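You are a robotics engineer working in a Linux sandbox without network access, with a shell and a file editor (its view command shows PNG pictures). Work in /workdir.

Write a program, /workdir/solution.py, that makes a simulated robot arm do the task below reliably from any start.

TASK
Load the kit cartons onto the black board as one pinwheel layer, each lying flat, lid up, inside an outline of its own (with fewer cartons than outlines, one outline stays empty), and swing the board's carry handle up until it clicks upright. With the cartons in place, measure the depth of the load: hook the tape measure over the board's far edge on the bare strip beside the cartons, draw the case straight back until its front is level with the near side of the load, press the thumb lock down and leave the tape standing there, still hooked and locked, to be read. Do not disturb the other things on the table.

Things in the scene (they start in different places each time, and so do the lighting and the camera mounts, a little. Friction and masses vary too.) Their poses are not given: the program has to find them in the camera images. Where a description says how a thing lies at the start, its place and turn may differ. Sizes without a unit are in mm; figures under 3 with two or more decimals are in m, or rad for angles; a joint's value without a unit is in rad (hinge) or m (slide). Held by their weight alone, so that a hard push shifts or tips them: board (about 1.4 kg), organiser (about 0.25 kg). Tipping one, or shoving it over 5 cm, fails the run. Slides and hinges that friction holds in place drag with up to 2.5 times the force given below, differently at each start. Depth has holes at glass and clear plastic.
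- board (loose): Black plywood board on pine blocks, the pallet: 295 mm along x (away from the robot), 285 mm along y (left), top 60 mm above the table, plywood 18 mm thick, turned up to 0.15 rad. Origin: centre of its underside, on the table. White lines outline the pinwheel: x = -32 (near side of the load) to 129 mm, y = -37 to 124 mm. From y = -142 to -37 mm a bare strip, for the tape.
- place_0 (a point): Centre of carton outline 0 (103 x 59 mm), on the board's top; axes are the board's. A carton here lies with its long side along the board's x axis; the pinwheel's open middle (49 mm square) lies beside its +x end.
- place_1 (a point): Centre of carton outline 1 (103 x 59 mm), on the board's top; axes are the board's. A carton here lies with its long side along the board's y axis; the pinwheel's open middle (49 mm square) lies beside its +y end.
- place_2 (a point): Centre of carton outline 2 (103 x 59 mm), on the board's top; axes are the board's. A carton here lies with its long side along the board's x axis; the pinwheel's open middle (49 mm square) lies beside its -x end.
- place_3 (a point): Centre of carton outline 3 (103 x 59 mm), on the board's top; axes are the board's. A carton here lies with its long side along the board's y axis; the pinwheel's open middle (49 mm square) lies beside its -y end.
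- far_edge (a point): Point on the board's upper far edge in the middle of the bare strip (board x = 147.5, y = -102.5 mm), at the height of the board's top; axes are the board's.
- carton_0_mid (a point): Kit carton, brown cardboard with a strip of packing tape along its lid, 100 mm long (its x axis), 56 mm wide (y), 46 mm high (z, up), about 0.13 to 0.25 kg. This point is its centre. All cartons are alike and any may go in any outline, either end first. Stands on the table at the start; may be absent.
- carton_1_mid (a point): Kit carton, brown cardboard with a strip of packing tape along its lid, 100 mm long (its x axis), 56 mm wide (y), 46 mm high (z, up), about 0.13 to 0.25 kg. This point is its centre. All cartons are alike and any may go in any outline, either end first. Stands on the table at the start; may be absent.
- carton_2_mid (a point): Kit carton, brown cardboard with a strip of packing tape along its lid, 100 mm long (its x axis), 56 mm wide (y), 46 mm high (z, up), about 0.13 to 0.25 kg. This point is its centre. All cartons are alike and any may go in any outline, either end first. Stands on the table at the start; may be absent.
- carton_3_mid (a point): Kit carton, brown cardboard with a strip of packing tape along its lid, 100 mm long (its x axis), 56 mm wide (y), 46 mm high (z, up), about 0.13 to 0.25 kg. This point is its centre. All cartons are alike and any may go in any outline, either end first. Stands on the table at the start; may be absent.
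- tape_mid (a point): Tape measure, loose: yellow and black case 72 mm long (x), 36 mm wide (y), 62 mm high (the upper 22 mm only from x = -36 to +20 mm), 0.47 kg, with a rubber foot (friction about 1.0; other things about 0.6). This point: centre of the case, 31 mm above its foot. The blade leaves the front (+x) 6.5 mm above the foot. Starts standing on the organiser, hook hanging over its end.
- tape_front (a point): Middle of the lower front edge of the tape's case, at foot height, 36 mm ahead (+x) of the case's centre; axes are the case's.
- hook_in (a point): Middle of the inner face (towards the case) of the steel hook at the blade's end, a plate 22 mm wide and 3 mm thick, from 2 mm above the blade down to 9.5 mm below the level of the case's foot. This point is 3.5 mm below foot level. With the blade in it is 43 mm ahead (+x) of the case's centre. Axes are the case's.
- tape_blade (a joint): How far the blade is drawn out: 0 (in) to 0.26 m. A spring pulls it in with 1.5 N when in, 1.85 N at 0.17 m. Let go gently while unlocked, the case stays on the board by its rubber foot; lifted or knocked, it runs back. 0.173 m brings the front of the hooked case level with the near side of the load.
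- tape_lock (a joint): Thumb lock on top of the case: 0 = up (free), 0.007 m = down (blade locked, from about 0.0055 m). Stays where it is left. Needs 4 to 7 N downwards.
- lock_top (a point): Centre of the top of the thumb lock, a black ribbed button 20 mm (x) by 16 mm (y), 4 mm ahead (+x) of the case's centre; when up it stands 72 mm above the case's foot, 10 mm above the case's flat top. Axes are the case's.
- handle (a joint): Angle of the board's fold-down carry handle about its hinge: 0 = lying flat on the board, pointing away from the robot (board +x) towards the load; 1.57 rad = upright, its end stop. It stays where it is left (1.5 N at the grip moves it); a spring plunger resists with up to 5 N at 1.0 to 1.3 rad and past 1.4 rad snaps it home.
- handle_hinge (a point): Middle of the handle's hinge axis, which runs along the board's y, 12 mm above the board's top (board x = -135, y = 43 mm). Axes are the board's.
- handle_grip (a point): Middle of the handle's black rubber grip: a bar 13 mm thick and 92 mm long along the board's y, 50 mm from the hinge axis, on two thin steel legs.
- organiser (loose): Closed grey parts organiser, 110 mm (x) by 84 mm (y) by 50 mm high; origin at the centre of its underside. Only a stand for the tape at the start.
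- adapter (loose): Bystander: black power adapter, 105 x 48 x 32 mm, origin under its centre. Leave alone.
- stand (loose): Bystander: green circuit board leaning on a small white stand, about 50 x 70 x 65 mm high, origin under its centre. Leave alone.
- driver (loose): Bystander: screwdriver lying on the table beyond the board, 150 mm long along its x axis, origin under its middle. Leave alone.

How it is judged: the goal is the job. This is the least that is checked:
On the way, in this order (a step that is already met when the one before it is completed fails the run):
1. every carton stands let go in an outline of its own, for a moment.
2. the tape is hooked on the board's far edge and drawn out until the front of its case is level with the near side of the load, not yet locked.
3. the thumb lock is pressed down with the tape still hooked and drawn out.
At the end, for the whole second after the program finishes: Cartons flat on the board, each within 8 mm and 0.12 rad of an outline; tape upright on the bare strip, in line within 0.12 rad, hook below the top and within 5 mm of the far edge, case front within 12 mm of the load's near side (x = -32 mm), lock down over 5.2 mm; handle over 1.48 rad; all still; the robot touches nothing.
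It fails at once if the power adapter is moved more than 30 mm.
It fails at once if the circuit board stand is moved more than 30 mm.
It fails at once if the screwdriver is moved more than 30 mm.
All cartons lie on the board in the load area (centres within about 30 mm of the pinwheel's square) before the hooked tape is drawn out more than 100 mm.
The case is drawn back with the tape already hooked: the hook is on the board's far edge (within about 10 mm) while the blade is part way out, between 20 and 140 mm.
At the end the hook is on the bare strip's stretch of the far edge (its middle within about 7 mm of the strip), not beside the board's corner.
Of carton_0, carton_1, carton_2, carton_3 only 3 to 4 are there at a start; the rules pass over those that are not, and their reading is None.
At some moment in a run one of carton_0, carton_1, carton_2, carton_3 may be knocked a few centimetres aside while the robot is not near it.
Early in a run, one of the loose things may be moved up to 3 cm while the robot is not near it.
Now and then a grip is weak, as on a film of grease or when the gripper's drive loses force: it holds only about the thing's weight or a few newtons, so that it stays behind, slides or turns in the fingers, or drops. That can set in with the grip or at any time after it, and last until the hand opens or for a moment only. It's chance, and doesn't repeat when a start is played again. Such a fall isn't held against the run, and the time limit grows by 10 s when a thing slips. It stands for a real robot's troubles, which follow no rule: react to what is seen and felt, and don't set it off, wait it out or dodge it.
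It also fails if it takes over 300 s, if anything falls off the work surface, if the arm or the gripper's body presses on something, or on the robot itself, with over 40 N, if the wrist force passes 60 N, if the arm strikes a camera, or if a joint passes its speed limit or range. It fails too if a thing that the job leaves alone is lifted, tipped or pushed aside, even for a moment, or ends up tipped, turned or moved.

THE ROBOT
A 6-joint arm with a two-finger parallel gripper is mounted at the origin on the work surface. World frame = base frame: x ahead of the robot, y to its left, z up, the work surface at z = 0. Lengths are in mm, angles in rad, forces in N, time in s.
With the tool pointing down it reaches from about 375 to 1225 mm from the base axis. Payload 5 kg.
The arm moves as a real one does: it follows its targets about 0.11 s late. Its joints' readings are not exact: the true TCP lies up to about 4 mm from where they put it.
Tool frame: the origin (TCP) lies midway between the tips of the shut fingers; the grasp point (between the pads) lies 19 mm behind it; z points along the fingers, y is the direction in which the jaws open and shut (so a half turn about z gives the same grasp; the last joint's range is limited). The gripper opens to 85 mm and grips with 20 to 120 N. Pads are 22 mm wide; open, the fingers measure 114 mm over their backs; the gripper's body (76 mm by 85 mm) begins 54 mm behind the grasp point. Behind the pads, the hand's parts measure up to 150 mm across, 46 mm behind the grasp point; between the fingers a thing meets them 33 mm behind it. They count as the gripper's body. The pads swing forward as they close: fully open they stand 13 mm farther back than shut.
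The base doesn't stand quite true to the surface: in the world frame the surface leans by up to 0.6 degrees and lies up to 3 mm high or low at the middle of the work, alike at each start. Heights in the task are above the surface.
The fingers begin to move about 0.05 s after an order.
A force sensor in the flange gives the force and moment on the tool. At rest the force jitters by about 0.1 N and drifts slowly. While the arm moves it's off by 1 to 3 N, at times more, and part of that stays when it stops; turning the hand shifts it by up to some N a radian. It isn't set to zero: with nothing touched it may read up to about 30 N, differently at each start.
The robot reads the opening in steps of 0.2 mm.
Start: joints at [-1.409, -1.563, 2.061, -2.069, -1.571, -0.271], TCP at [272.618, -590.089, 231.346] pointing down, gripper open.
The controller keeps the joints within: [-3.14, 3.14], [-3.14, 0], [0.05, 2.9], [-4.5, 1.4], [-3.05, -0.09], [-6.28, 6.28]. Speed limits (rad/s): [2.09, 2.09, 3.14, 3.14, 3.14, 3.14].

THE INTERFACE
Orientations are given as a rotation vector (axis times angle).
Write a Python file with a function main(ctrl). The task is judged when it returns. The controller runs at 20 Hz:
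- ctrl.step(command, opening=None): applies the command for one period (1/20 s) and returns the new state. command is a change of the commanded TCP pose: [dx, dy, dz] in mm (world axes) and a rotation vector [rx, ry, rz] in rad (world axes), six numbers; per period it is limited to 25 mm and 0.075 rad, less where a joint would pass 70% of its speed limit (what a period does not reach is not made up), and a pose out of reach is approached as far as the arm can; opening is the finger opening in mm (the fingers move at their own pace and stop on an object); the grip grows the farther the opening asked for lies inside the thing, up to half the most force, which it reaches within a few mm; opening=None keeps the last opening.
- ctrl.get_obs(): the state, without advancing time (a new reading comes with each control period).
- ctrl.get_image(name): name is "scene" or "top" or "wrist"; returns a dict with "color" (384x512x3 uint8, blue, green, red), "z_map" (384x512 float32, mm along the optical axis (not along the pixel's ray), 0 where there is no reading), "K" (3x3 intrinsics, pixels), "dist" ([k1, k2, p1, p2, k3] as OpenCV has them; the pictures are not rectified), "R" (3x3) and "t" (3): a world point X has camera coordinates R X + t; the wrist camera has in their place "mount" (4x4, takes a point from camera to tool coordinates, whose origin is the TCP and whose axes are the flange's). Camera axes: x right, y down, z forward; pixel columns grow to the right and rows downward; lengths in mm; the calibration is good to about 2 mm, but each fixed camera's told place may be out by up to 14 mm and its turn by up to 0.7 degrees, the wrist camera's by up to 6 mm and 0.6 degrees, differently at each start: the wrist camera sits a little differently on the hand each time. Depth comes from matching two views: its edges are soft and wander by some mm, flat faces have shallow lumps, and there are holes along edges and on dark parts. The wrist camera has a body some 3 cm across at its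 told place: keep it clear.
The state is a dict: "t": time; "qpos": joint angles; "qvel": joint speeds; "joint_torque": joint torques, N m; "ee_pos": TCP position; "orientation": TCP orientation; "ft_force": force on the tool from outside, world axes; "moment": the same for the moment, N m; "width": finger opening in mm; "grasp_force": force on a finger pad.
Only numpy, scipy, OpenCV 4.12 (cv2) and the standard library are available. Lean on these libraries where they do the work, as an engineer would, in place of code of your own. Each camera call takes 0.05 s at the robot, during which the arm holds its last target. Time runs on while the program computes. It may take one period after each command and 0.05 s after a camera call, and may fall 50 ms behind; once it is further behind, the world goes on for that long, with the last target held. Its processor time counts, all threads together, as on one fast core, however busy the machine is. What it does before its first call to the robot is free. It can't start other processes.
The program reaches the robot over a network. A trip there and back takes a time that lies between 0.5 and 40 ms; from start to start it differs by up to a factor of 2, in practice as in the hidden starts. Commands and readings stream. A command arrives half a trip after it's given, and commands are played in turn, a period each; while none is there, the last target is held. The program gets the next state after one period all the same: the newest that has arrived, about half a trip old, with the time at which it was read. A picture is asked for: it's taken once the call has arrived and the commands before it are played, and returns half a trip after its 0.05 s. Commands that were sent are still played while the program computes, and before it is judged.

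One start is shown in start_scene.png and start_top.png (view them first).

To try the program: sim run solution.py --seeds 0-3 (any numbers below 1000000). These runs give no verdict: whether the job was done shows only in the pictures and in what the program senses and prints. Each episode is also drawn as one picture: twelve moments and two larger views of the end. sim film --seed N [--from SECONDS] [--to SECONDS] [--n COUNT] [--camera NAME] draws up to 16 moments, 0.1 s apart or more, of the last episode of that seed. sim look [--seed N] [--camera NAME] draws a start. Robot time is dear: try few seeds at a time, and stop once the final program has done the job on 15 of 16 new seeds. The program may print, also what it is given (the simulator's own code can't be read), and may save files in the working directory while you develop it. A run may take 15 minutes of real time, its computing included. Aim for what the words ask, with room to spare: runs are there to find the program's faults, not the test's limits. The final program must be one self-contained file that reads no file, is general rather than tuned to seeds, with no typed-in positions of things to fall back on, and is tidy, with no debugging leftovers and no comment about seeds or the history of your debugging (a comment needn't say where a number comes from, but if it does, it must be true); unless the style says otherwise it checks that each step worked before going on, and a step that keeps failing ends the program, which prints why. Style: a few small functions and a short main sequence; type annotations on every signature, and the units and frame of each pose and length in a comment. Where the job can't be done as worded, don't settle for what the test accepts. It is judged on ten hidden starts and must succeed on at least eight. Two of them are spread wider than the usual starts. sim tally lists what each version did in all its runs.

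View /workdir/start_scene.png

View /workdir/start_top.png

```bash
cd /workdir; ls -la; sim --help; sim run --help; sim film --help; sim look --help; nproc; python3 -c "import cv2,scipy,numpy;print(cv2.__version__,scipy.__version__,numpy.__version__)"; python3 -c "import matplotlib"
```

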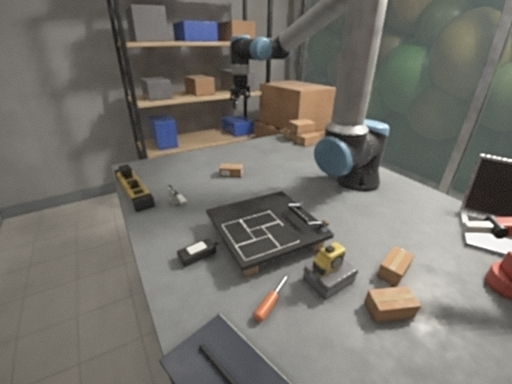

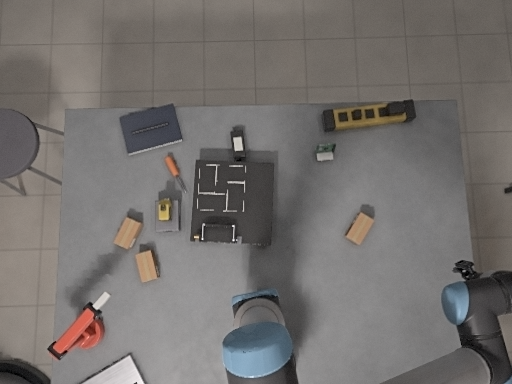

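```text
total 500
drwxr-xr-x  3 agent agent   4096 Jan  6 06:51 .
drwxr-xr-x 23 root  root    4096 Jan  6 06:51 ..
drwxr-xr-x  2 agent agent   4096 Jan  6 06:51 pics
-rw-r--r--  1 agent agent 261513 Jan  1  1970 start_scene.png
-rw-r--r--  1 agent agent 235565 Jan  1  1970 start_top.png
usage: sim [-h] {run,look,film,tally} ...

positional arguments:
  {run,look,film,tally}

options:
  -h, --help            show this help message and exit
usage: sim run [-h] [--seeds SEEDS] [--film] program

positional arguments:
  program

options:
  -h, --help     show this help message and exit
  --seeds SEEDS
  --film
usage: sim film [-h] [--seed SEED] [--from START] [--to STOP] [--n N]
                [--camera CAMERA]

options:
  -h, --help       show this help message and exit
  --seed SEED
  --from START
  --to STOP
  --n N
  --camera CAMERA
usage: sim look [-h] [--seed SEED] [--camera CAMERA]

options:
  -h, --help       show this help message and exit
  --seed SEED
  --camera CAMERA
4
4.12.0 1.16.1 2.3.5
Traceback (most recent call last):
  File "<string>", line 1, in <module>
    import matplotlib
ModuleNotFoundError: No module named 'matplotlib'
```

```bash
cd /workdir; for s in 1 2 3 4 5 6; do sim look --seed $s --camera top; done; sim look --seed 1 --camera wrist; ls pics; sim tally
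```

```text
picture: /workdir/pics/look_1.png
picture: /workdir/pics/look_2.png
picture: /workdir/pics/look_3.png
picture: /workdir/pics/look_4.png
picture: /workdir/pics/look_5.png
picture: /workdir/pics/look_6.png
picture: /workdir/pics/look_7.png
look_1.png
look_2.png
look_3.png
look_4.png
look_5.png
look_6.png
look_7.png
no runs yet
```

```bash
cd /workdir; python3 -c "
import cv2,numpy as np
im=[cv2.imread(f'pics/look_{i}.png') for i in range(1,8)]
print([i.shape for i in im])
cv2.imwrite('m.png',np.vstack([np.hstack(im[0:3]),np.hstack(im[3:6])]))"
```

View /workdir/m.png

View /workdir/pics/look_7.png

```text
[(384, 512, 3), (384, 512, 3), (384, 512, 3), (384, 512, 3), (384, 512, 3), (384, 512, 3), (384, 512, 3)]
```

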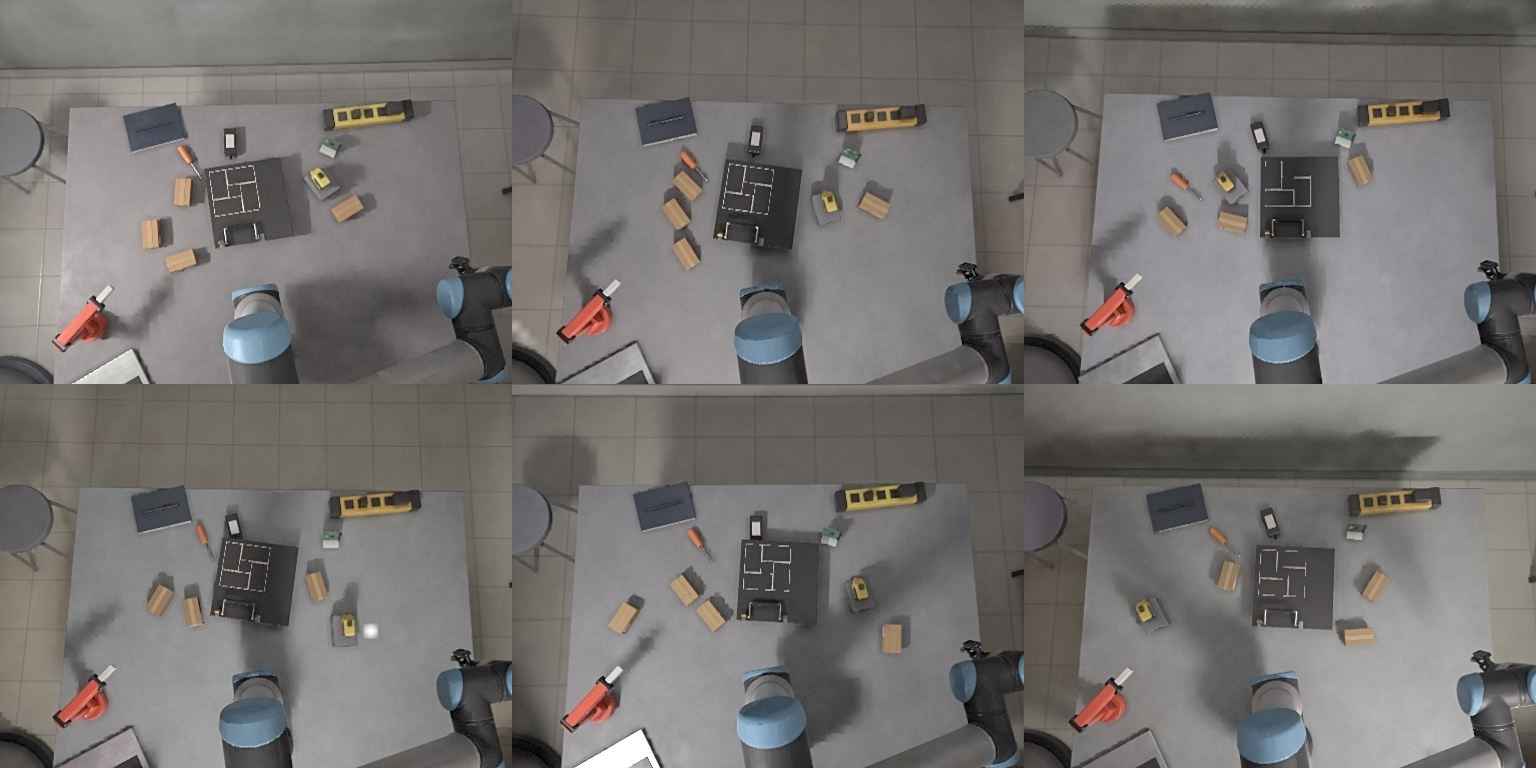

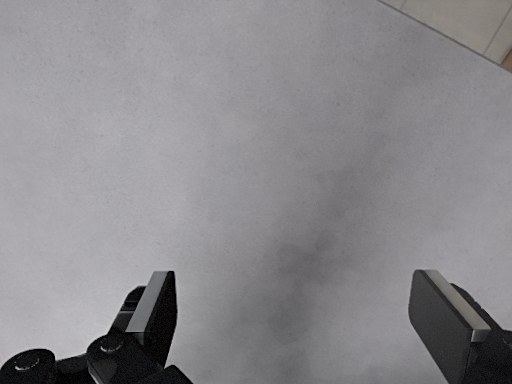

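```bash
cd /workdir; mkdir -p data; cat > ex1.py <<'E'
import numpy as np, pickle, time
from scipy.spatial.transform import Rotation as Rot
def main(ctrl):
    o=ctrl.get_obs(); print(o)
    d={n:ctrl.get_image(n) for n in ['scene','top','wrist']}
    for n in d: print(n,{k:v for k,v in d[n].items() if k not in('color','z_map')})
    print(Rot.from_rotvec(o['orientation']).as_matrix())
    d['obs']=o
    pickle.dump(d,open('data/ex1.pkl','wb'))
E
sim run ex1.py --seeds 1
```

```text
seed 1: ran (1.57 s)
  peaks (forces smoothed over 0.04 s; joint_speed as a share of its limit): {'wrist_N': 0.04, 'joint_speed': 0.0}
  printed:
    {'t': 0.0, 'qpos': array([-1.4089997 , -1.56329869,  2.06120023, -2.0688017 , -1.57079889,
           -0.27099884]), 'qvel': array([-0.00054966,  0.00086133, -0.00269452, -0.0006743 ,  0.00552295,
            0.00301873]), 'joint_torque': array([ 5.72324428e-02, -4.19442640e+01, -4.14268092e+01, -4.13413471e+00,
            3.17021795e-02,  2.11365236e-02]), 'ee_pos': array([ 272.61827506, -590.08947844,  231.34539101]), 'orientation': array([ 2.64653659e+00, -1.69261688e+00,  1.05868145e-04]), 'ft_force': array([  1.76279407, -11.94628676,  -5.32712473]), 'moment': array([0.03181552, 0.00763359, 0.00225451]), 'grasp_force': 0.0, 'width': 85.47}
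    scene {'K': array([[258.98933334,   0.        , 251.73843626],
           [  0.        , 258.98933334, 195.61962423],
           [  0.        ,   0.        ,   1.        ]]), 'dist': array([-0.05916122,  0.        ,  0.        ,  0.        ,  0.        ]), 'R': array([[-0.85740028,  0.51453766,  0.01075848],
           [ 0.27222307,  0.47116159, -0.8389883 ],
           [-0.43676006, -0.71642009, -0.5440431 ]]), 't': array([ 467.9861921 , -107.51694561, 1110.62720993])}
    top {'K': array([[416.83770167,   0.        , 258.5690412 ],
           [  0.        , 416.83770167, 193.07677787],
           [  0.        ,   0.        ,   1.        ]]), 'dist': array([0.02608089, 0.        , 0.        , 0.        , 0.        ]), 'R': array([[-0.01970414, -0.99973017, -0.01230139],
           [-0.9875822 ,  0.02137984, -0.1556416 ],
           [ 0.15586261,  0.00908185, -0.98773699]]), 't': array([  54.34646112,  574.53846658, 1479.09423304])}
    wrist {'K': array([[402.06368509,   0.        , 249.96268078],
           [  0.        , 402.06368509, 191.27714384],
           [  0.        ,   0.        ,   1.        ]]), 'dist': array([-0.0317748,  0.       ,  0.       ,  0.       ,  0.       ]), 'mount': array([[-7.53991315e-04, -9.54702269e-01, -2.97561773e-01,
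             7.54864638e+01],
           [ 9.99999598e-01, -5.75328404e-04, -6.88003964e-04,
            -1.98156838e+01],
           [ 4.85643206e-04, -2.97562172e-01,  9.54702319e-01,
            -1.42675567e+02],
           [ 0.00000000e+00,  0.00000000e+00,  0.00000000e+00,
             1.00000000e+00]])}
    [[ 4.19410154e-01 -9.07796851e-01  1.41986056e-05]
     [-9.07796846e-01 -4.19410153e-01 -1.02893432e-04]
     [ 9.93613729e-05  3.02651008e-05 -9.99999995e-01]]
1 run
```

```bash
cd /workdir; cat > v.py <<'E'
import pickle,cv2,numpy as np
d=pickle.load(open('data/ex1.pkl','rb'))
im=d['top']
u,v=np.meshgrid(np.arange(512),np.arange(384))
n=cv2.undistortPoints(np.stack([u,v],-1).reshape(-1,1,2).astype(np.float32),im['K'],im['dist']).reshape(384,512,2)
P=(np.dstack([n,np.ones((384,512))])*im['z_map'][...,None]-im['t'])@im['R']
h=cv2.applyColorMap(np.clip((P[...,2]+20)*1.7,0,255).astype(np.uint8),cv2.COLORMAP_JET); h[im['z_map']==0]=0
c=lambda a:cv2.resize(a[90:290,120:420],None,fx=3,fy=3,interpolation=cv2.INTER_NEAREST)
cv2.imwrite('m.png',np.hstack([c(im['color']),c(h)]))
for p in [(250,200),(235,190),(183,191),(151,233),(181,260),(347,208),(320,178),(300,250),(100,150),(400,300)]: print(p,P[p[1],p[0]].round(),cv2.cvtColor(im['color'],cv2.COLOR_BGR2HSV)[p[1],p[0]])
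E
python3 v.py
```

View /workdir/m.png

```text
(250, 200) [550.  74.  52.] [15 13 79]
(235, 190) [588. 128.  48.] [ 8 13 81]
(183, 191) [589. 319.  45.] [ 16  83 200]
(151, 233) [438. 433.  45.] [ 16  84 207]
(181, 260) [340. 326.  36.] [ 16  80 203]
(347, 208) [ 516. -280.   27.] [ 16  86 175]
(320, 178) [ 616. -176.  103.] [ 26 138 124]
(300, 250) [ 368. -106.  -11.] [174   9 143]
(100, 150) [764. 649.  -4.] [174   8 156]
(400, 300) [ 182. -459.   -7.] [ 0 13 78]
```

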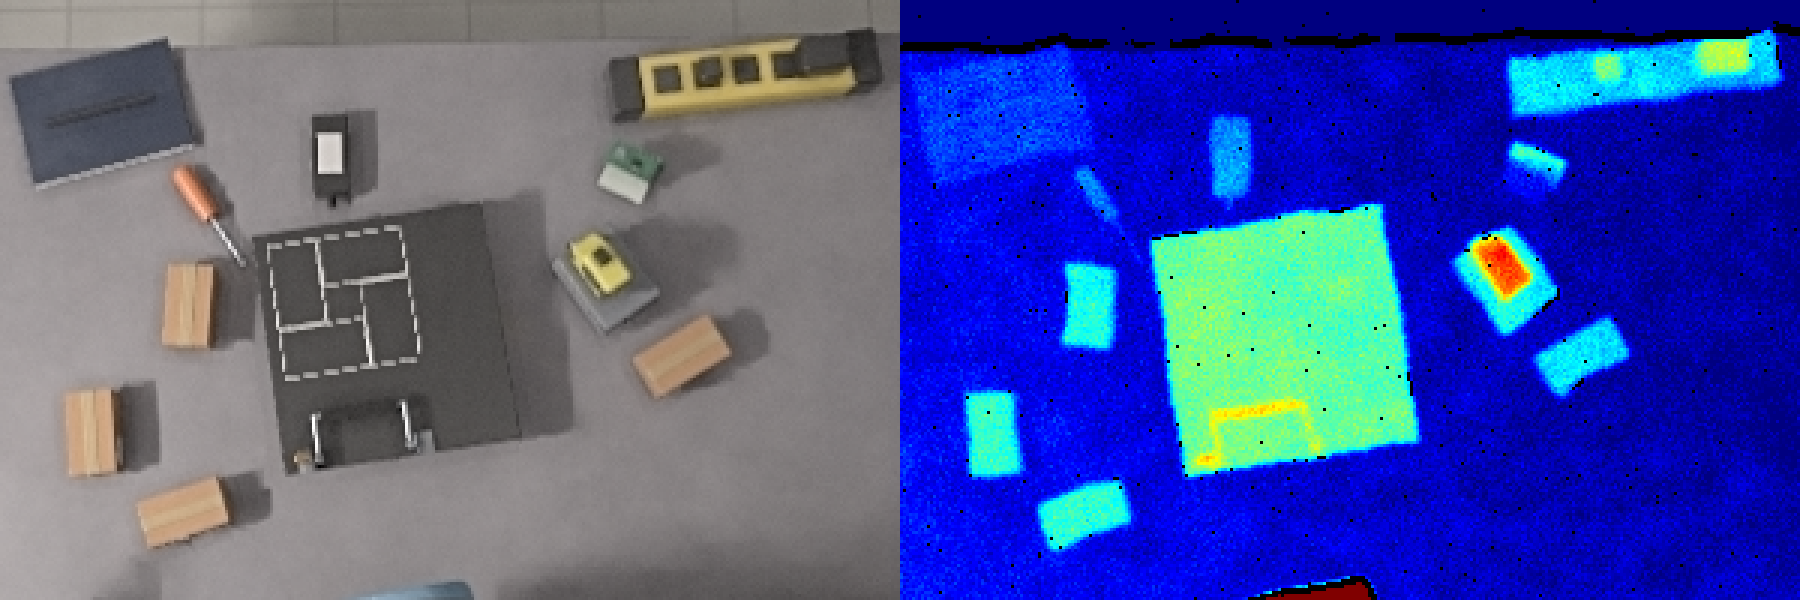

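```bash
cd /workdir; cat > ex2.py <<'E'
import numpy as np, pickle, time
from scipy.spatial.transform import Rotation as Rot
def down(yaw,tilt=0,roll=0): return Rot.from_euler('z',yaw)*Rot.from_euler('x',np.pi)*Rot.from_euler('yx',[tilt,roll])
def main(ctrl):
    o=ctrl.get_obs(); S=dict(p=o['ee_pos'].copy(),R=Rot.from_rotvec(o['orientation']))
    log=[]
    def move(p,R,v=350,w=1.0,op=None):
        p=np.array(p,float); d=p-S['p']; r=(R*S['R'].inv()).as_rotvec()
        T=max(1.5*np.linalg.norm(d)/v,1.5*np.linalg.norm(r)/1.4,0.4); n=int(np.ceil(T*20))
        s=np.linspace(0,1,n+1); s=3*s**2-2*s**3
        for ds in np.diff(s): log.append(ctrl.step(np.r_[d*ds,r*ds],op))
        S['p']=p;S['R']=R
        for i in range(8): o=ctrl.step(np.zeros(6),op); log.append(o)
        print(round(o['t'],2),(o['ee_pos']-p).round(2),(Rot.from_rotvec(o['orientation'])*R.inv()).as_rotvec().round(4),o['ft_force'].round(1),o['qpos'].round(2))
    V=[]
    def snap():
        im=ctrl.get_image('wrist'); im['obs']=ctrl.get_obs(); V.append(im)
    def look(c,yaw,tilt,dist):
        R=down(yaw,tilt); m=ctrl.get_image('wrist')['mount'] if not V else V[0]['mount']
        move(np.array(c)-R.apply(m[:3,3]+m[:3,2]*dist),R); snap()
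    move([480,-200,280],down(0))
    c=[600,100,60]
    look([570,60,60],0,0,400)
    look(c,0,0,300)
    look(c,0,0.3,300)
    look(c,1.5,0,300)
    look(c,0,-0.2,300)
    look(c,-1.5,0,300)
    look([610,-180,110],0,0.3,300)
    look([610,-180,110],0.5,0,250)
    look([516,-280,46],-1,0.3,300)
    move([500,0,280],down(0))
    look([589,319,46],0,0,280)
    look([400,380,46],0.7,0.3,330)
    for op in (60,36,13,0):
        for i in range(14):
            o=ctrl.step(np.zeros(6),op); print(o['width'],end=' ')
        print(); snap()
    pickle.dump((V,log),open('data/ex2.pkl','wb'))
E
sim run ex2.py --seeds 1
cat > v.py <<'E'
import pickle,cv2,numpy as np
V,log=pickle.load(open('data/ex2.pkl','rb'))
im=[v['color'] for v in V]+[V[0]['color']]
cv2.imwrite('m.png',np.vstack([np.hstack(im[i:i+4]) for i in (0,4,8,12)]))
E
python3 v.py
```

View /workdir/m.png

```text
seed 1: ran (27.37 s)
  peaks (forces smoothed over 0.04 s; joint_speed as a share of its limit): {'wrist_N': 2.59, 'joint_speed': 0.59}
  printed:
    2.33 [0.   0.01 0.  ] [-0. -0.  0.] [ 2.9 -8.4 -5.8] [-0.74 -1.84  2.2  -1.93 -1.57 -0.74]
    4.03 [-0.    0.01 -0.01] [0. 0. 0.] [ 3.  -8.  -5.4] [-0.22 -1.68  2.04 -1.93 -1.57 -0.22]
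    4.97 [-0.02  0.01 -0.03] [0.     0.0001 0.    ] [ 3.5 -8.2 -4.5] [-0.16 -1.59  2.14 -2.12 -1.57 -0.16]
    5.87 [-0.03  0.    0.  ] [-0.      0.0001 -0.    ] [ 2.7 -7.9 -4.1] [-0.2  -1.76  2.4  -2.5  -1.51 -0.19]
    8.02 [ 0.  0. -0.] [ 0. -0. -0.] [-0.8 -5.3 -4.8] [-0.1  -1.57  2.12 -2.12 -1.57 -1.6 ]
    10.16 [ 0. -0. -0.] [ 0. -0.  0.] [ 3.4 -7.9 -6.4] [-0.14 -1.46  1.98 -1.89 -1.6  -0.13]
    12.31 [-0.  0.  0.] [ 0.     -0.      0.0001] [  1.2 -12.4  -5.2] [-0.16 -1.65  2.2  -2.12 -1.57  1.34]
    14.45 [-0.   -0.01 -0.  ] [ 0.      0.     -0.0001] [ 1.9 -7.4 -4.4] [-0.72 -1.75  2.27 -2.32 -1.38 -0.69]
    15.59 [ 0.01  0.02 -0.02] [ 0.     -0.     -0.0001] [ 2.5 -6.5 -5.1] [-0.58 -1.54  2.09 -2.12 -1.57 -1.08]
    17.74 [0. 0. 0.] [-0.      0.      0.0001] [  2.1 -10.   -4.4] [-0.79 -1.77  2.43 -2.53 -1.63  0.2 ]
    19.48 [ 0.    0.01 -0.  ] [-0. -0. -0.] [ 4.  -8.6 -5.8] [-0.36 -1.88  2.23 -1.92 -1.57 -0.36]
    21.33 [-0.01  0.   -0.01] [-0.  0.  0.] [ 3.6 -8.4 -5.4] [ 0.2  -1.47  2.09 -2.19 -1.57  0.2 ]
    22.77 [-0.    0.    0.02] [ 0. -0. -0.] [ 1.6 -5.9 -4.3] [ 0.32 -1.91  2.46 -2.4  -1.46 -0.37]
    85.47 84.804 78.81 72.15 65.046 60.162 59.94 59.94 59.94 59.94 59.94 59.94 59.94 59.94 
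    59.94 59.496 53.058 45.510000000000005 37.962 35.964000000000006 35.964000000000006 35.964000000000006 35.964000000000006 35.964000000000006 35.964000000000006 35.964000000000006 35.964000000000006 35.964000000000006 
    35.964000000000006 35.52 28.86 21.534000000000002 14.208 13.098 13.098 13.098 13.098 13.098 13.098 13.098 13.098 13.098 
    13.098 12.432 5.772 0.444 0.0 0.0 0.0 0.0 0.0 0.0 0.0 0.0 0.0 0.0 
seed 1 drawn, picture: /workdir/pics/film_2_1.png
1 run
```

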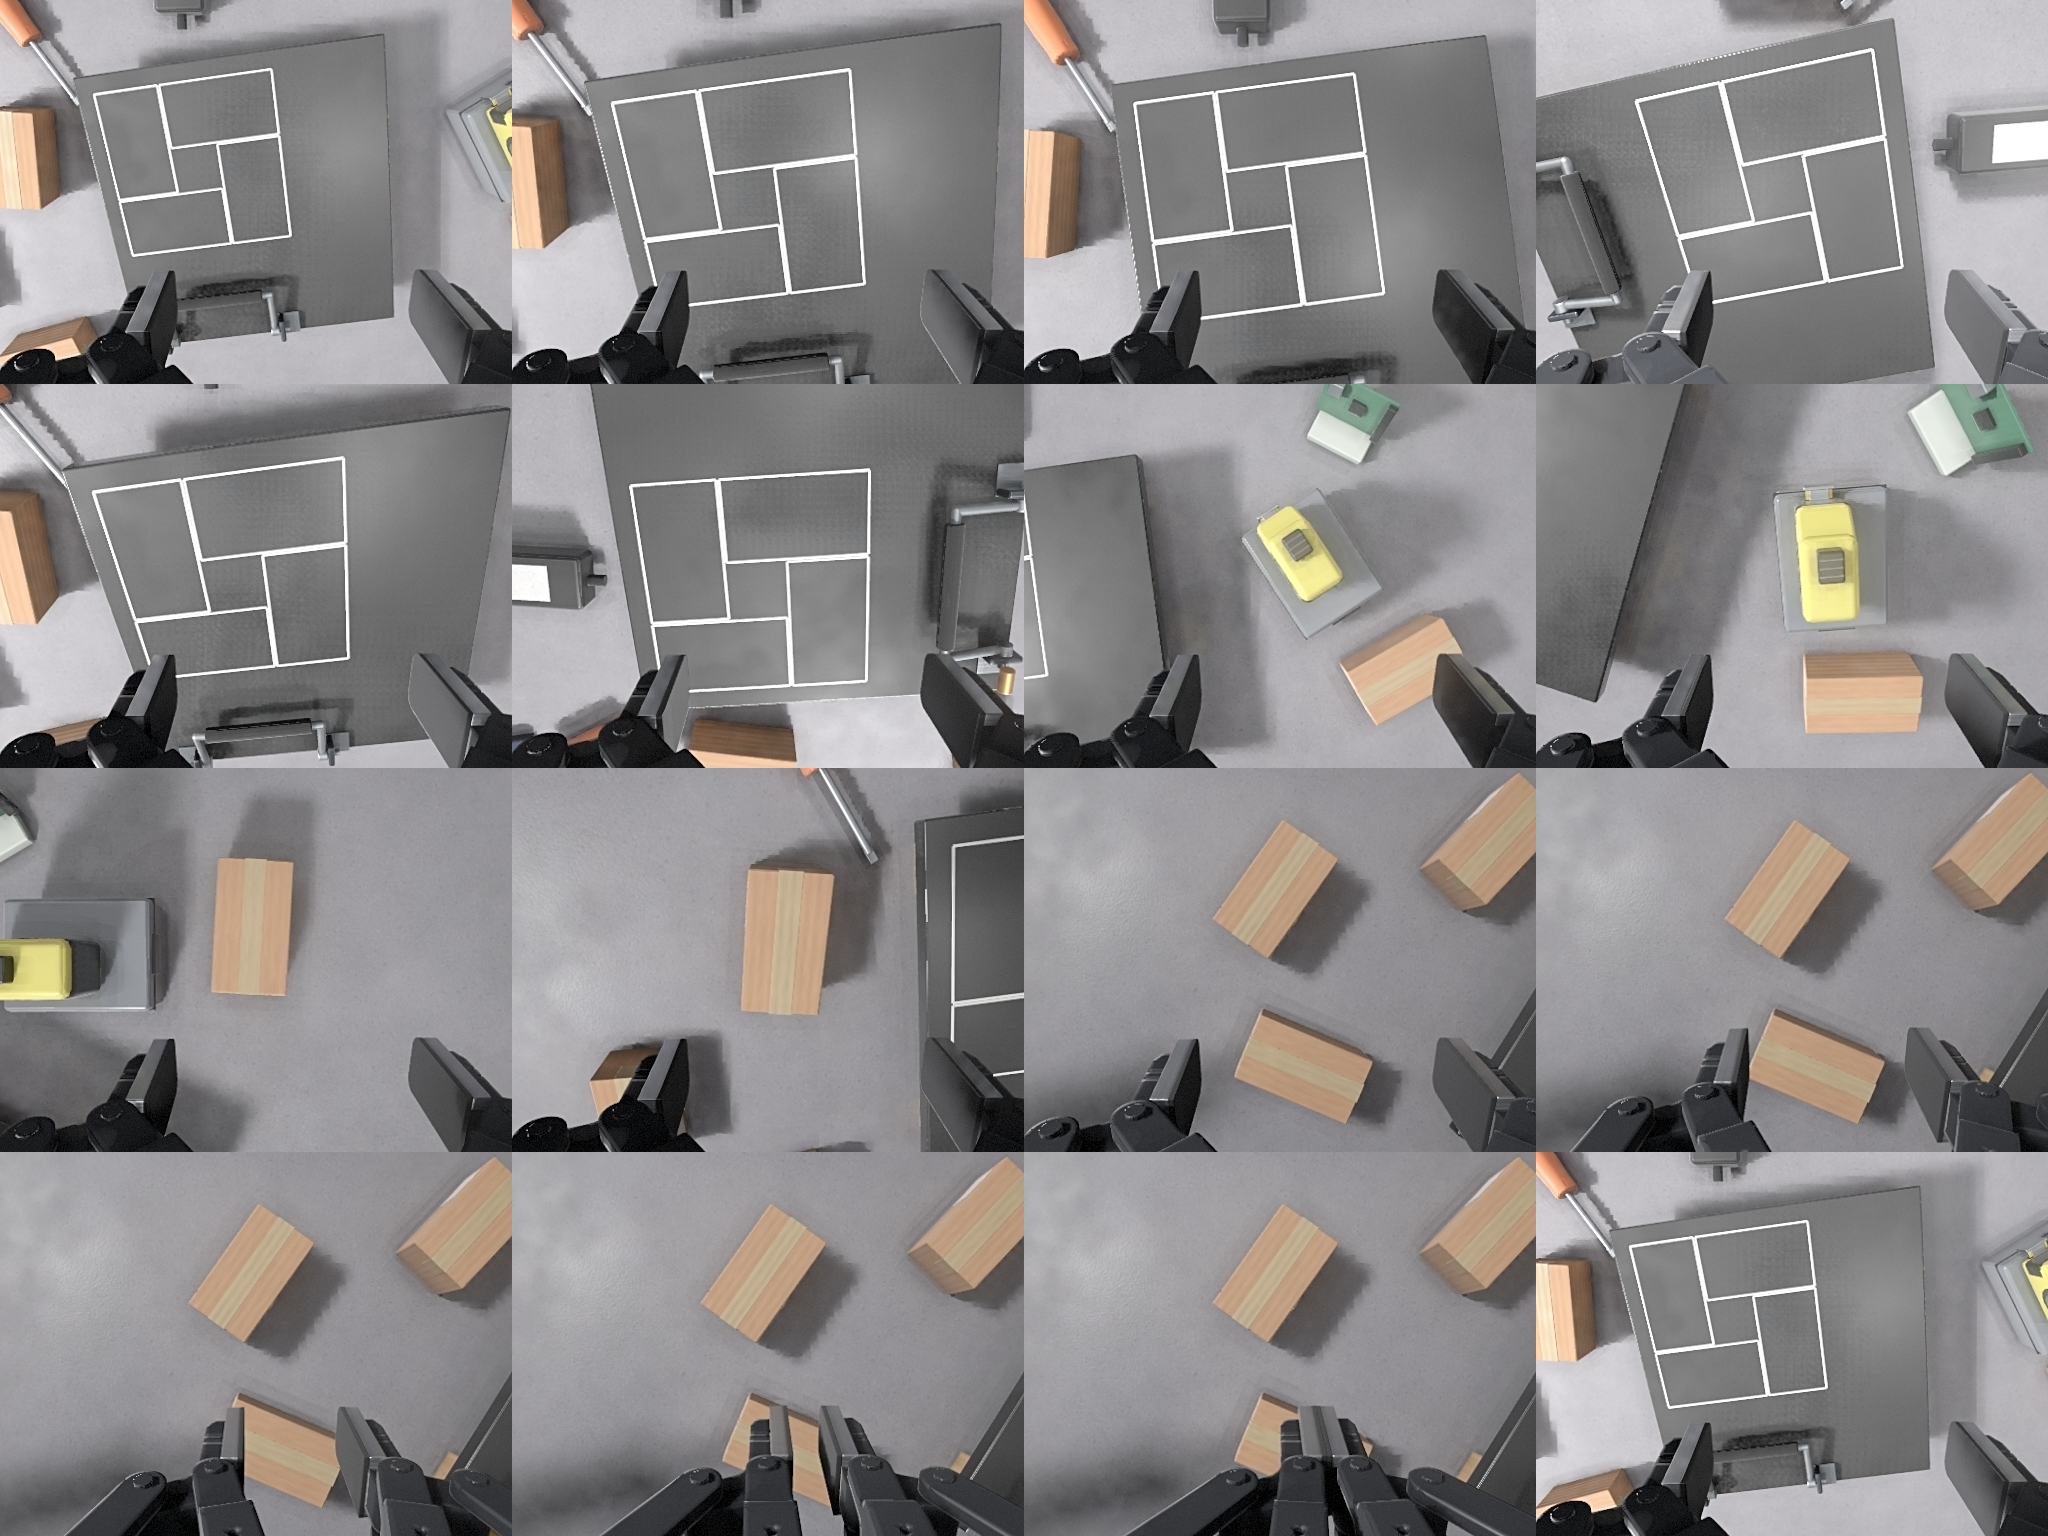

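```bash
cd /workdir; cat > v.py <<'E'
import pickle,cv2,numpy as np
from scipy.spatial.transform import Rotation as Rot
V,log=pickle.load(open('data/ex2.pkl','rb'))
out=[]
for k in (0,6,7,9,10,5):
    im=V[k];o=im['obs']
    u,v=np.meshgrid(np.arange(512),np.arange(384))
    n=cv2.undistortPoints(np.stack([u,v],-1).reshape(-1,1,2).astype(np.float32),im['K'],im['dist']).reshape(384,512,2)
    Pc=np.dstack([n,np.ones((384,512))])*im['z_map'][...,None]
    P=(Pc@im['mount'][:3,:3].T+im['mount'][:3,3])@Rot.from_rotvec(o['orientation']).as_matrix().T+o['ee_pos']
    h=cv2.applyColorMap(np.clip((P[...,2]+10)*1.8,0,255).astype(np.uint8),cv2.COLORMAP_JET); h[im['z_map']==0]=0
    out.append(h)
    z=P[...,2][im['z_map']>0]; c,e=np.histogram(z,np.arange(-20,140,1)); print([(e[i],c[i]) for i in range(1,len(c)-1) if c[i]>=c[i-1] and c[i]>c[i+1] and c[i]>200])
cv2.imwrite('m.png',np.vstack([np.hstack(out[i:i+3]) for i in (0,3)]))
c=lambda a,x,y:cv2.resize(a[y:y+192,x:x+192],None,fx=4,fy=4,interpolation=cv2.INTER_CUBIC)
cv2.imwrite('m2.png',np.hstack([c(V[6]['color'],190,80),c(V[7]['color'],200,80)]))
hs=lambda k,x,y:cv2.cvtColor(V[k]['color'],cv2.COLOR_BGR2HSV)[y,x]
print(hs(7,290,130),hs(7,330,300),hs(7,330,322),hs(7,330,277),hs(9,250,180),hs(9,275,180),hs(0,25,40),hs(0,10,150),hs(0,40,150),hs(5,220,350))
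E
python3 v.py
```

View /workdir/m.png

View /workdir/m2.png

```text
[(np.int64(4), np.int64(27430)), (np.int64(11), np.int64(299)), (np.int64(14), np.int64(272)), (np.int64(19), np.int64(354)), (np.int64(25), np.int64(309)), (np.int64(29), np.int64(362)), (np.int64(35), np.int64(335)), (np.int64(51), np.int64(1770)), (np.int64(64), np.int64(31634)), (np.int64(91), np.int64(245))]
[(np.int64(2), np.int64(42688)), (np.int64(13), np.int64(773)), (np.int64(49), np.int64(2558)), (np.int64(52), np.int64(2673)), (np.int64(63), np.int64(13350)), (np.int64(114), np.int64(915)), (np.int64(124), np.int64(248))]
[(np.int64(3), np.int64(37103)), (np.int64(9), np.int64(279)), (np.int64(14), np.int64(1331)), (np.int64(20), np.int64(206)), (np.int64(24), np.int64(211)), (np.int64(29), np.int64(214)), (np.int64(34), np.int64(223)), (np.int64(38), np.int64(242)), (np.int64(40), np.int64(253)), (np.int64(42), np.int64(242)), (np.int64(44), np.int64(261)), (np.int64(50), np.int64(3363)), (np.int64(53), np.int64(2900)), (np.int64(64), np.int64(13653)), (np.int64(115), np.int64(1244)), (np.int64(125), np.int64(373))]
[(np.int64(5), np.int64(55174)), (np.int64(19), np.int64(330)), (np.int64(51), np.int64(5295)), (np.int64(64), np.int64(13110))]
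[(np.int64(4), np.int64(59076)), (np.int64(50), np.int64(9719)), (np.int64(64), np.int64(733))]
[(np.int64(4), np.int64(18971)), (np.int64(11), np.int64(215)), (np.int64(16), np.int64(203)), (np.int64(25), np.int64(222)), (np.int64(36), np.int64(1438)), (np.int64(50), np.int64(603)), (np.int64(64), np.int64(56489)), (np.int64(81), np.int64(388)), (np.int64(90), np.int64(662))]
[ 27 105 240] [ 14  83 223] [ 19  65 217] [ 13  83 159] [ 14  85 195] [ 18  64 195] [ 10 109 211] [ 18  54 243] [ 13 101 121] [ 13 109 112]
```

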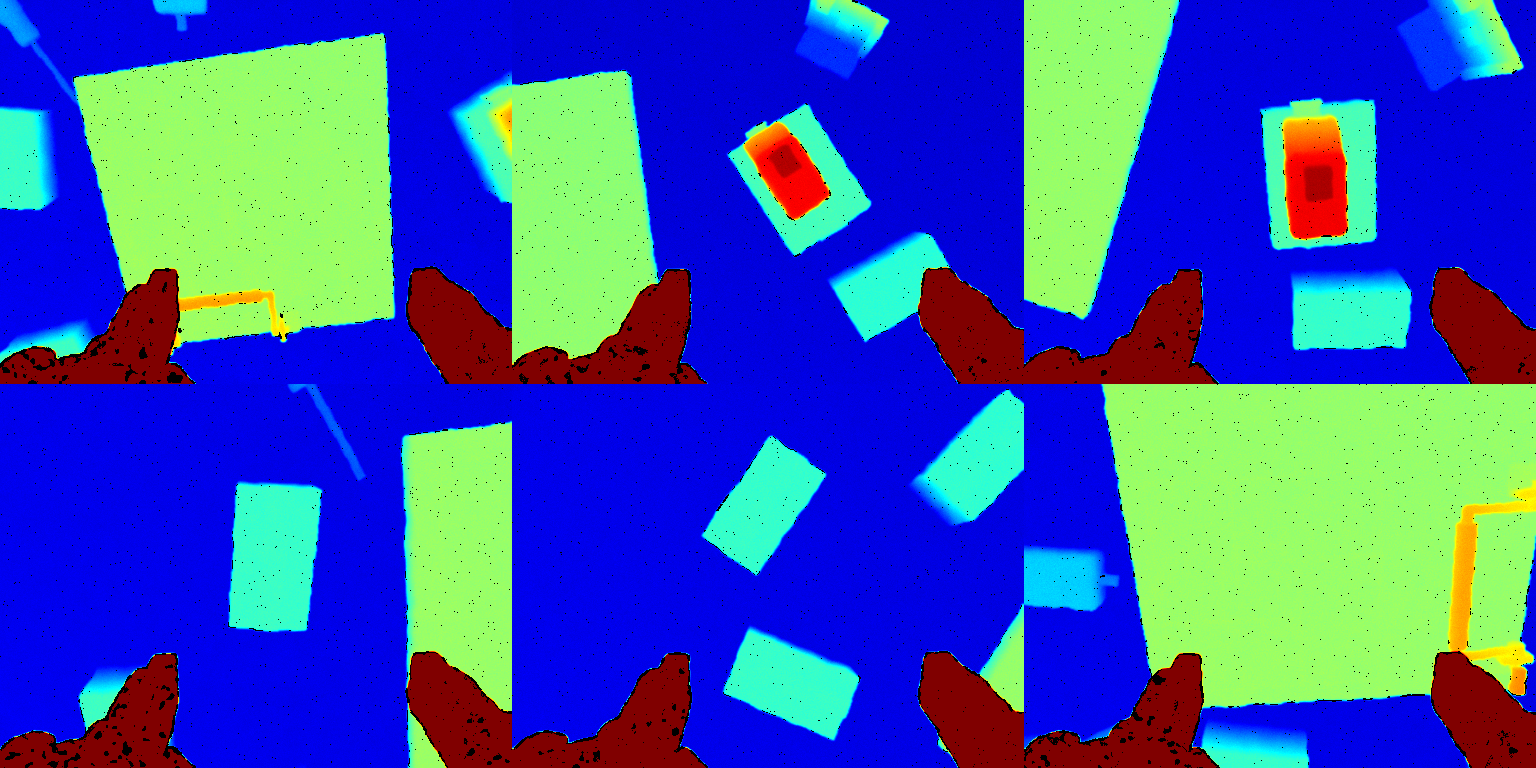

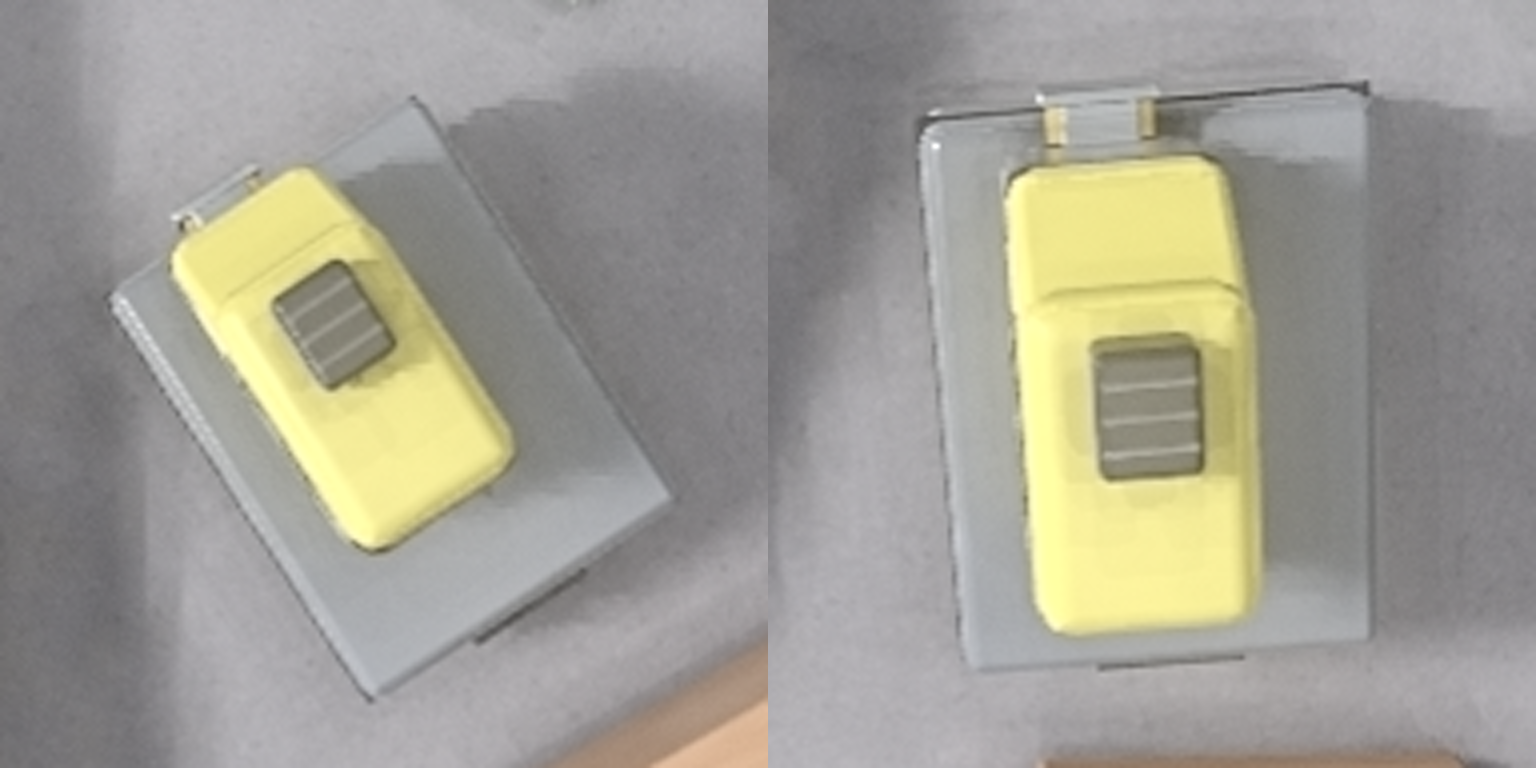

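```bash
cd /workdir; cat > cal.py <<'E'
import pickle,cv2,numpy as np,time
from scipy.spatial.transform import Rotation as Rot
from scipy.optimize import least_squares
from scipy import ndimage as ni
np.set_printoptions(suppress=True,precision=3,linewidth=150)
V,log=pickle.load(open('data/ex2.pkl','rb'))
def T(p):
    M=np.eye(4);M[:3,:3]=Rot.from_rotvec(p[3:]).as_matrix();M[:3,3]=p[:3];return M
ap=lambda M,P:P@M[:3,:3].T+M[:3,3]
u,v=np.meshgrid(np.arange(512),np.arange(384))
im=V[0]
n=cv2.undistortPoints(np.stack([u,v],-1).reshape(-1,1,2).astype(np.float32),im['K'],im['dist']).reshape(384,512,2)
rays=np.dstack([n,np.ones((384,512))]);M0=im['mount']
B0=np.array([562,45,64,0,0,.14])
def box(P,h):
    d=np.abs(P)-h; return np.linalg.norm(np.maximum(d,0),axis=-1)+np.minimum(d.max(-1),0)
D=[]
for im in V[:6]:
    o=im['obs'];Tt=T(np.r_[o['ee_pos'],o['orientation']]);z=im['z_map']
    z=np.where(z>0,z,cv2.medianBlur(z,5))
    Pc=rays*z[...,None];Pb=ap(np.linalg.inv(T(B0))@Tt@M0,Pc)
    h=Pb[...,2];top=(abs(h)<5)&(z>0)&(box(Pb[...,:2],[147.5,142.5])<20)
    low=(h<-5)&(z>0)
    edge=top&ni.binary_dilation(low)
    g=cv2.cvtColor(im['color'],cv2.COLOR_BGR2GRAY)
    w=(cv2.morphologyEx(g,cv2.MORPH_TOPHAT,np.ones((9,9)))>60)&top&(box(Pb[...,:2]-[48.5,43.5],[82,82])<14)
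    D.append((Tt,Pc[edge][::2],Pc[ni.binary_erosion(top,iterations=4)][::150],rays[w][::5]))
C=np.array([[18,-9],[101,13],[79,96],[-4,74.]]);H=np.array([[51.5,29.5],[29.5,51.5]]*2)
def res(x,mode,ks):
    r=[]
    for k in ks:
        Tt,E,F,W=D[k];M=np.linalg.inv(T(x[:6]))@Tt@M0@T(x[6:12])
        r.append(ap(M,F)[:,2])
        if mode=='e': r.append(box(ap(M,E)[:,:2],[147.5,142.5])-x[12])
        else:
            d=W@M[:3,:3].T;P=(M[:3,3]-d*(M[2,3]/d[:,2:]))[:,:2]
            r.append(np.abs(box(P[:,None]-C,H)).min(1))
    r.append(x[6:]*[.1,.1,.1,30,30,30,.1])
    return np.concatenate(r)
for ks in ([0,1,2,3,4,5],[2,3,4,5],[0,3,5],[2,3,5]):
  for mode in 'ew':
    t=time.time();s=least_squares(res,np.r_[B0,np.zeros(7)],args=(mode,ks),loss='soft_l1',x_scale='jac')
    print(ks,mode,s.x[:3],s.x[3:6]*1000,(M0@T(s.x[6:12])-M0)[:3,3],s.x[9:12]*1000,s.x[12].round(2),np.sqrt(np.mean(s.fun**2)).round(2),round(time.time()-t,2))
M1=M0@T(s.x[6:12])
for im in V[10:]:
    z=im['z_map'];P=ap(M1,rays*z[...,None])[ni.binary_erosion((z>0)&(z<190),iterations=1)]
    print(im['obs']['width'])
    for a in range(-5,70,8):
        Q=P[(-P[:,2]>=a)&(-P[:,2]<a+8)]
        if len(Q)>5: print('  s',a,'y',np.percentile(Q[:,1],[.5,99.5]).round(1),'x',np.percentile(Q[:,0],[99]).round(1))
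E
python3 cal.py
```

```text
[0, 1, 2, 3, 4, 5] e [556.503  57.647  61.197] [ -0.375   0.353 128.472] [2.29  4.405 3.075] [3.171 1.551 4.951] -0.9 1.13 0.22
[0, 1, 2, 3, 4, 5] w [556.269  57.333  63.469] [ -0.274   0.584 131.224] [2.574 3.952 0.827] [3.023 2.053 3.238] 0.0 0.73 0.66
[2, 3, 4, 5] e [556.596  57.364  61.146] [ -0.496   0.573 131.923] [2.376 4.113 3.178] [2.727 2.733 1.555] -0.74 1.13 0.13
[2, 3, 4, 5] w [556.328  57.288  63.473] [ -0.471   0.69  132.414] [2.633 3.744 0.85 ] [2.802 2.736 2.177] 0.0 0.72 0.37
[0, 3, 5] e [556.22   57.771  64.323] [ -0.705   0.486 124.929] [2.415 4.673 0.018] [2.743 0.405 8.939] -0.93 1.19 0.07
[0, 3, 5] w [556.107  57.503  64.33 ] [ -0.539   0.416 126.987] [2.568 4.346 0.022] [2.819 0.741 6.934] 0.0 0.73 0.3
[2, 3, 5] e [556.581  57.354  62.534] [ -0.751   0.592 133.381] [2.519 3.851 1.789] [ 2.663  3.152 -0.091] -0.85 1.01 0.11
[2, 3, 5] w [556.429  57.203  63.271] [ -0.775   0.559 134.298] [2.633 3.572 1.077] [ 2.754  3.303 -0.137] 0.0 0.72 0.31
85.47
  s 3 y [-50.4  49.3] x [6.8]
  s 11 y [-54.1  52.6] x [11.4]
  s 19 y [-55.6  61.7] x [11.9]
  s 27 y [-55.7  58.7] x [11.7]
  s 35 y [-56.  56.] x [11.7]
  s 43 y [-55.5  54.9] x [11.8]
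  s 51 y [-70.9  51.2] x [13.9]
  s 59 y [-73.6  48. ] x [14.]
  s 67 y [-72.2  43.3] x [17.8]
59.94
  s -5 y [-39.4  39.4] x [6.9]
  s 3 y [-44.1  48.2] x [11.]
  s 11 y [-42.8  45.3] x [11.7]
  s 19 y [-43.3  43.3] x [11.8]
  s 27 y [-43.6  43. ] x [11.7]
  s 35 y [-50.1  50.6] x [11.8]
  s 43 y [-63.9  55.5] x [14.]
  s 51 y [-61.4  51.7] x [13.9]
  s 59 y [-63.9  49.5] x [15.8]
  s 67 y [-62.8  34.4] x [18.]
35.964000000000006
  s -5 y [-30.9  31.7] x [9.3]
  s 3 y [-30.2  34. ] x [11.2]
  s 11 y [-31.   31.4] x [11.6]
  s 19 y [-31.1  31.6] x [11.8]
  s 27 y [-31.2  30.6] x [11.8]
  s 35 y [-38.2  42. ] x [12.7]
  s 43 y [-48.8  48.9] x [14.]
  s 51 y [-51.2  49.7] x [13.8]
  s 59 y [-54.9  47.9] x [17.2]
  s 67 y [-55.7  43.5] x [18.]
13.098
  s -5 y [-18.9  18.4] x [10.3]
  s 3 y [-19.7  21.3] x [11.6]
  s 11 y [-19.8  20.1] x [11.5]
  s 19 y [-20.   19.6] x [11.7]
  s 27 y [-23.6  20.2] x [11.8]
  s 35 y [-34.5  35.3] x [13.6]
  s 43 y [-38.4  39.2] x [14.2]
  s 51 y [-43.1  42.9] x [13.7]
  s 59 y [-48.9  45.3] x [17.4]
  s 67 y [-50.1  42.7] x [18.]
0.0
  s -5 y [-13.1  12.3] x [9.9]
  s 3 y [-12.6  12.3] x [11.6]
  s 11 y [-13.4  12.8] x [11.5]
  s 19 y [-13.2  13.3] x [11.6]
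  s 27 y [-16.3  13.2] x [11.7]
  s 35 y [-25.8  29. ] x [13.4]
  s 43 y [-34.3  31.6] x [14.1]
  s 51 y [-38.3  37.8] x [13.4]
  s 59 y [-45.4  44.1] x [17.4]
  s 67 y [-46.6  42.6] x [18.]
```

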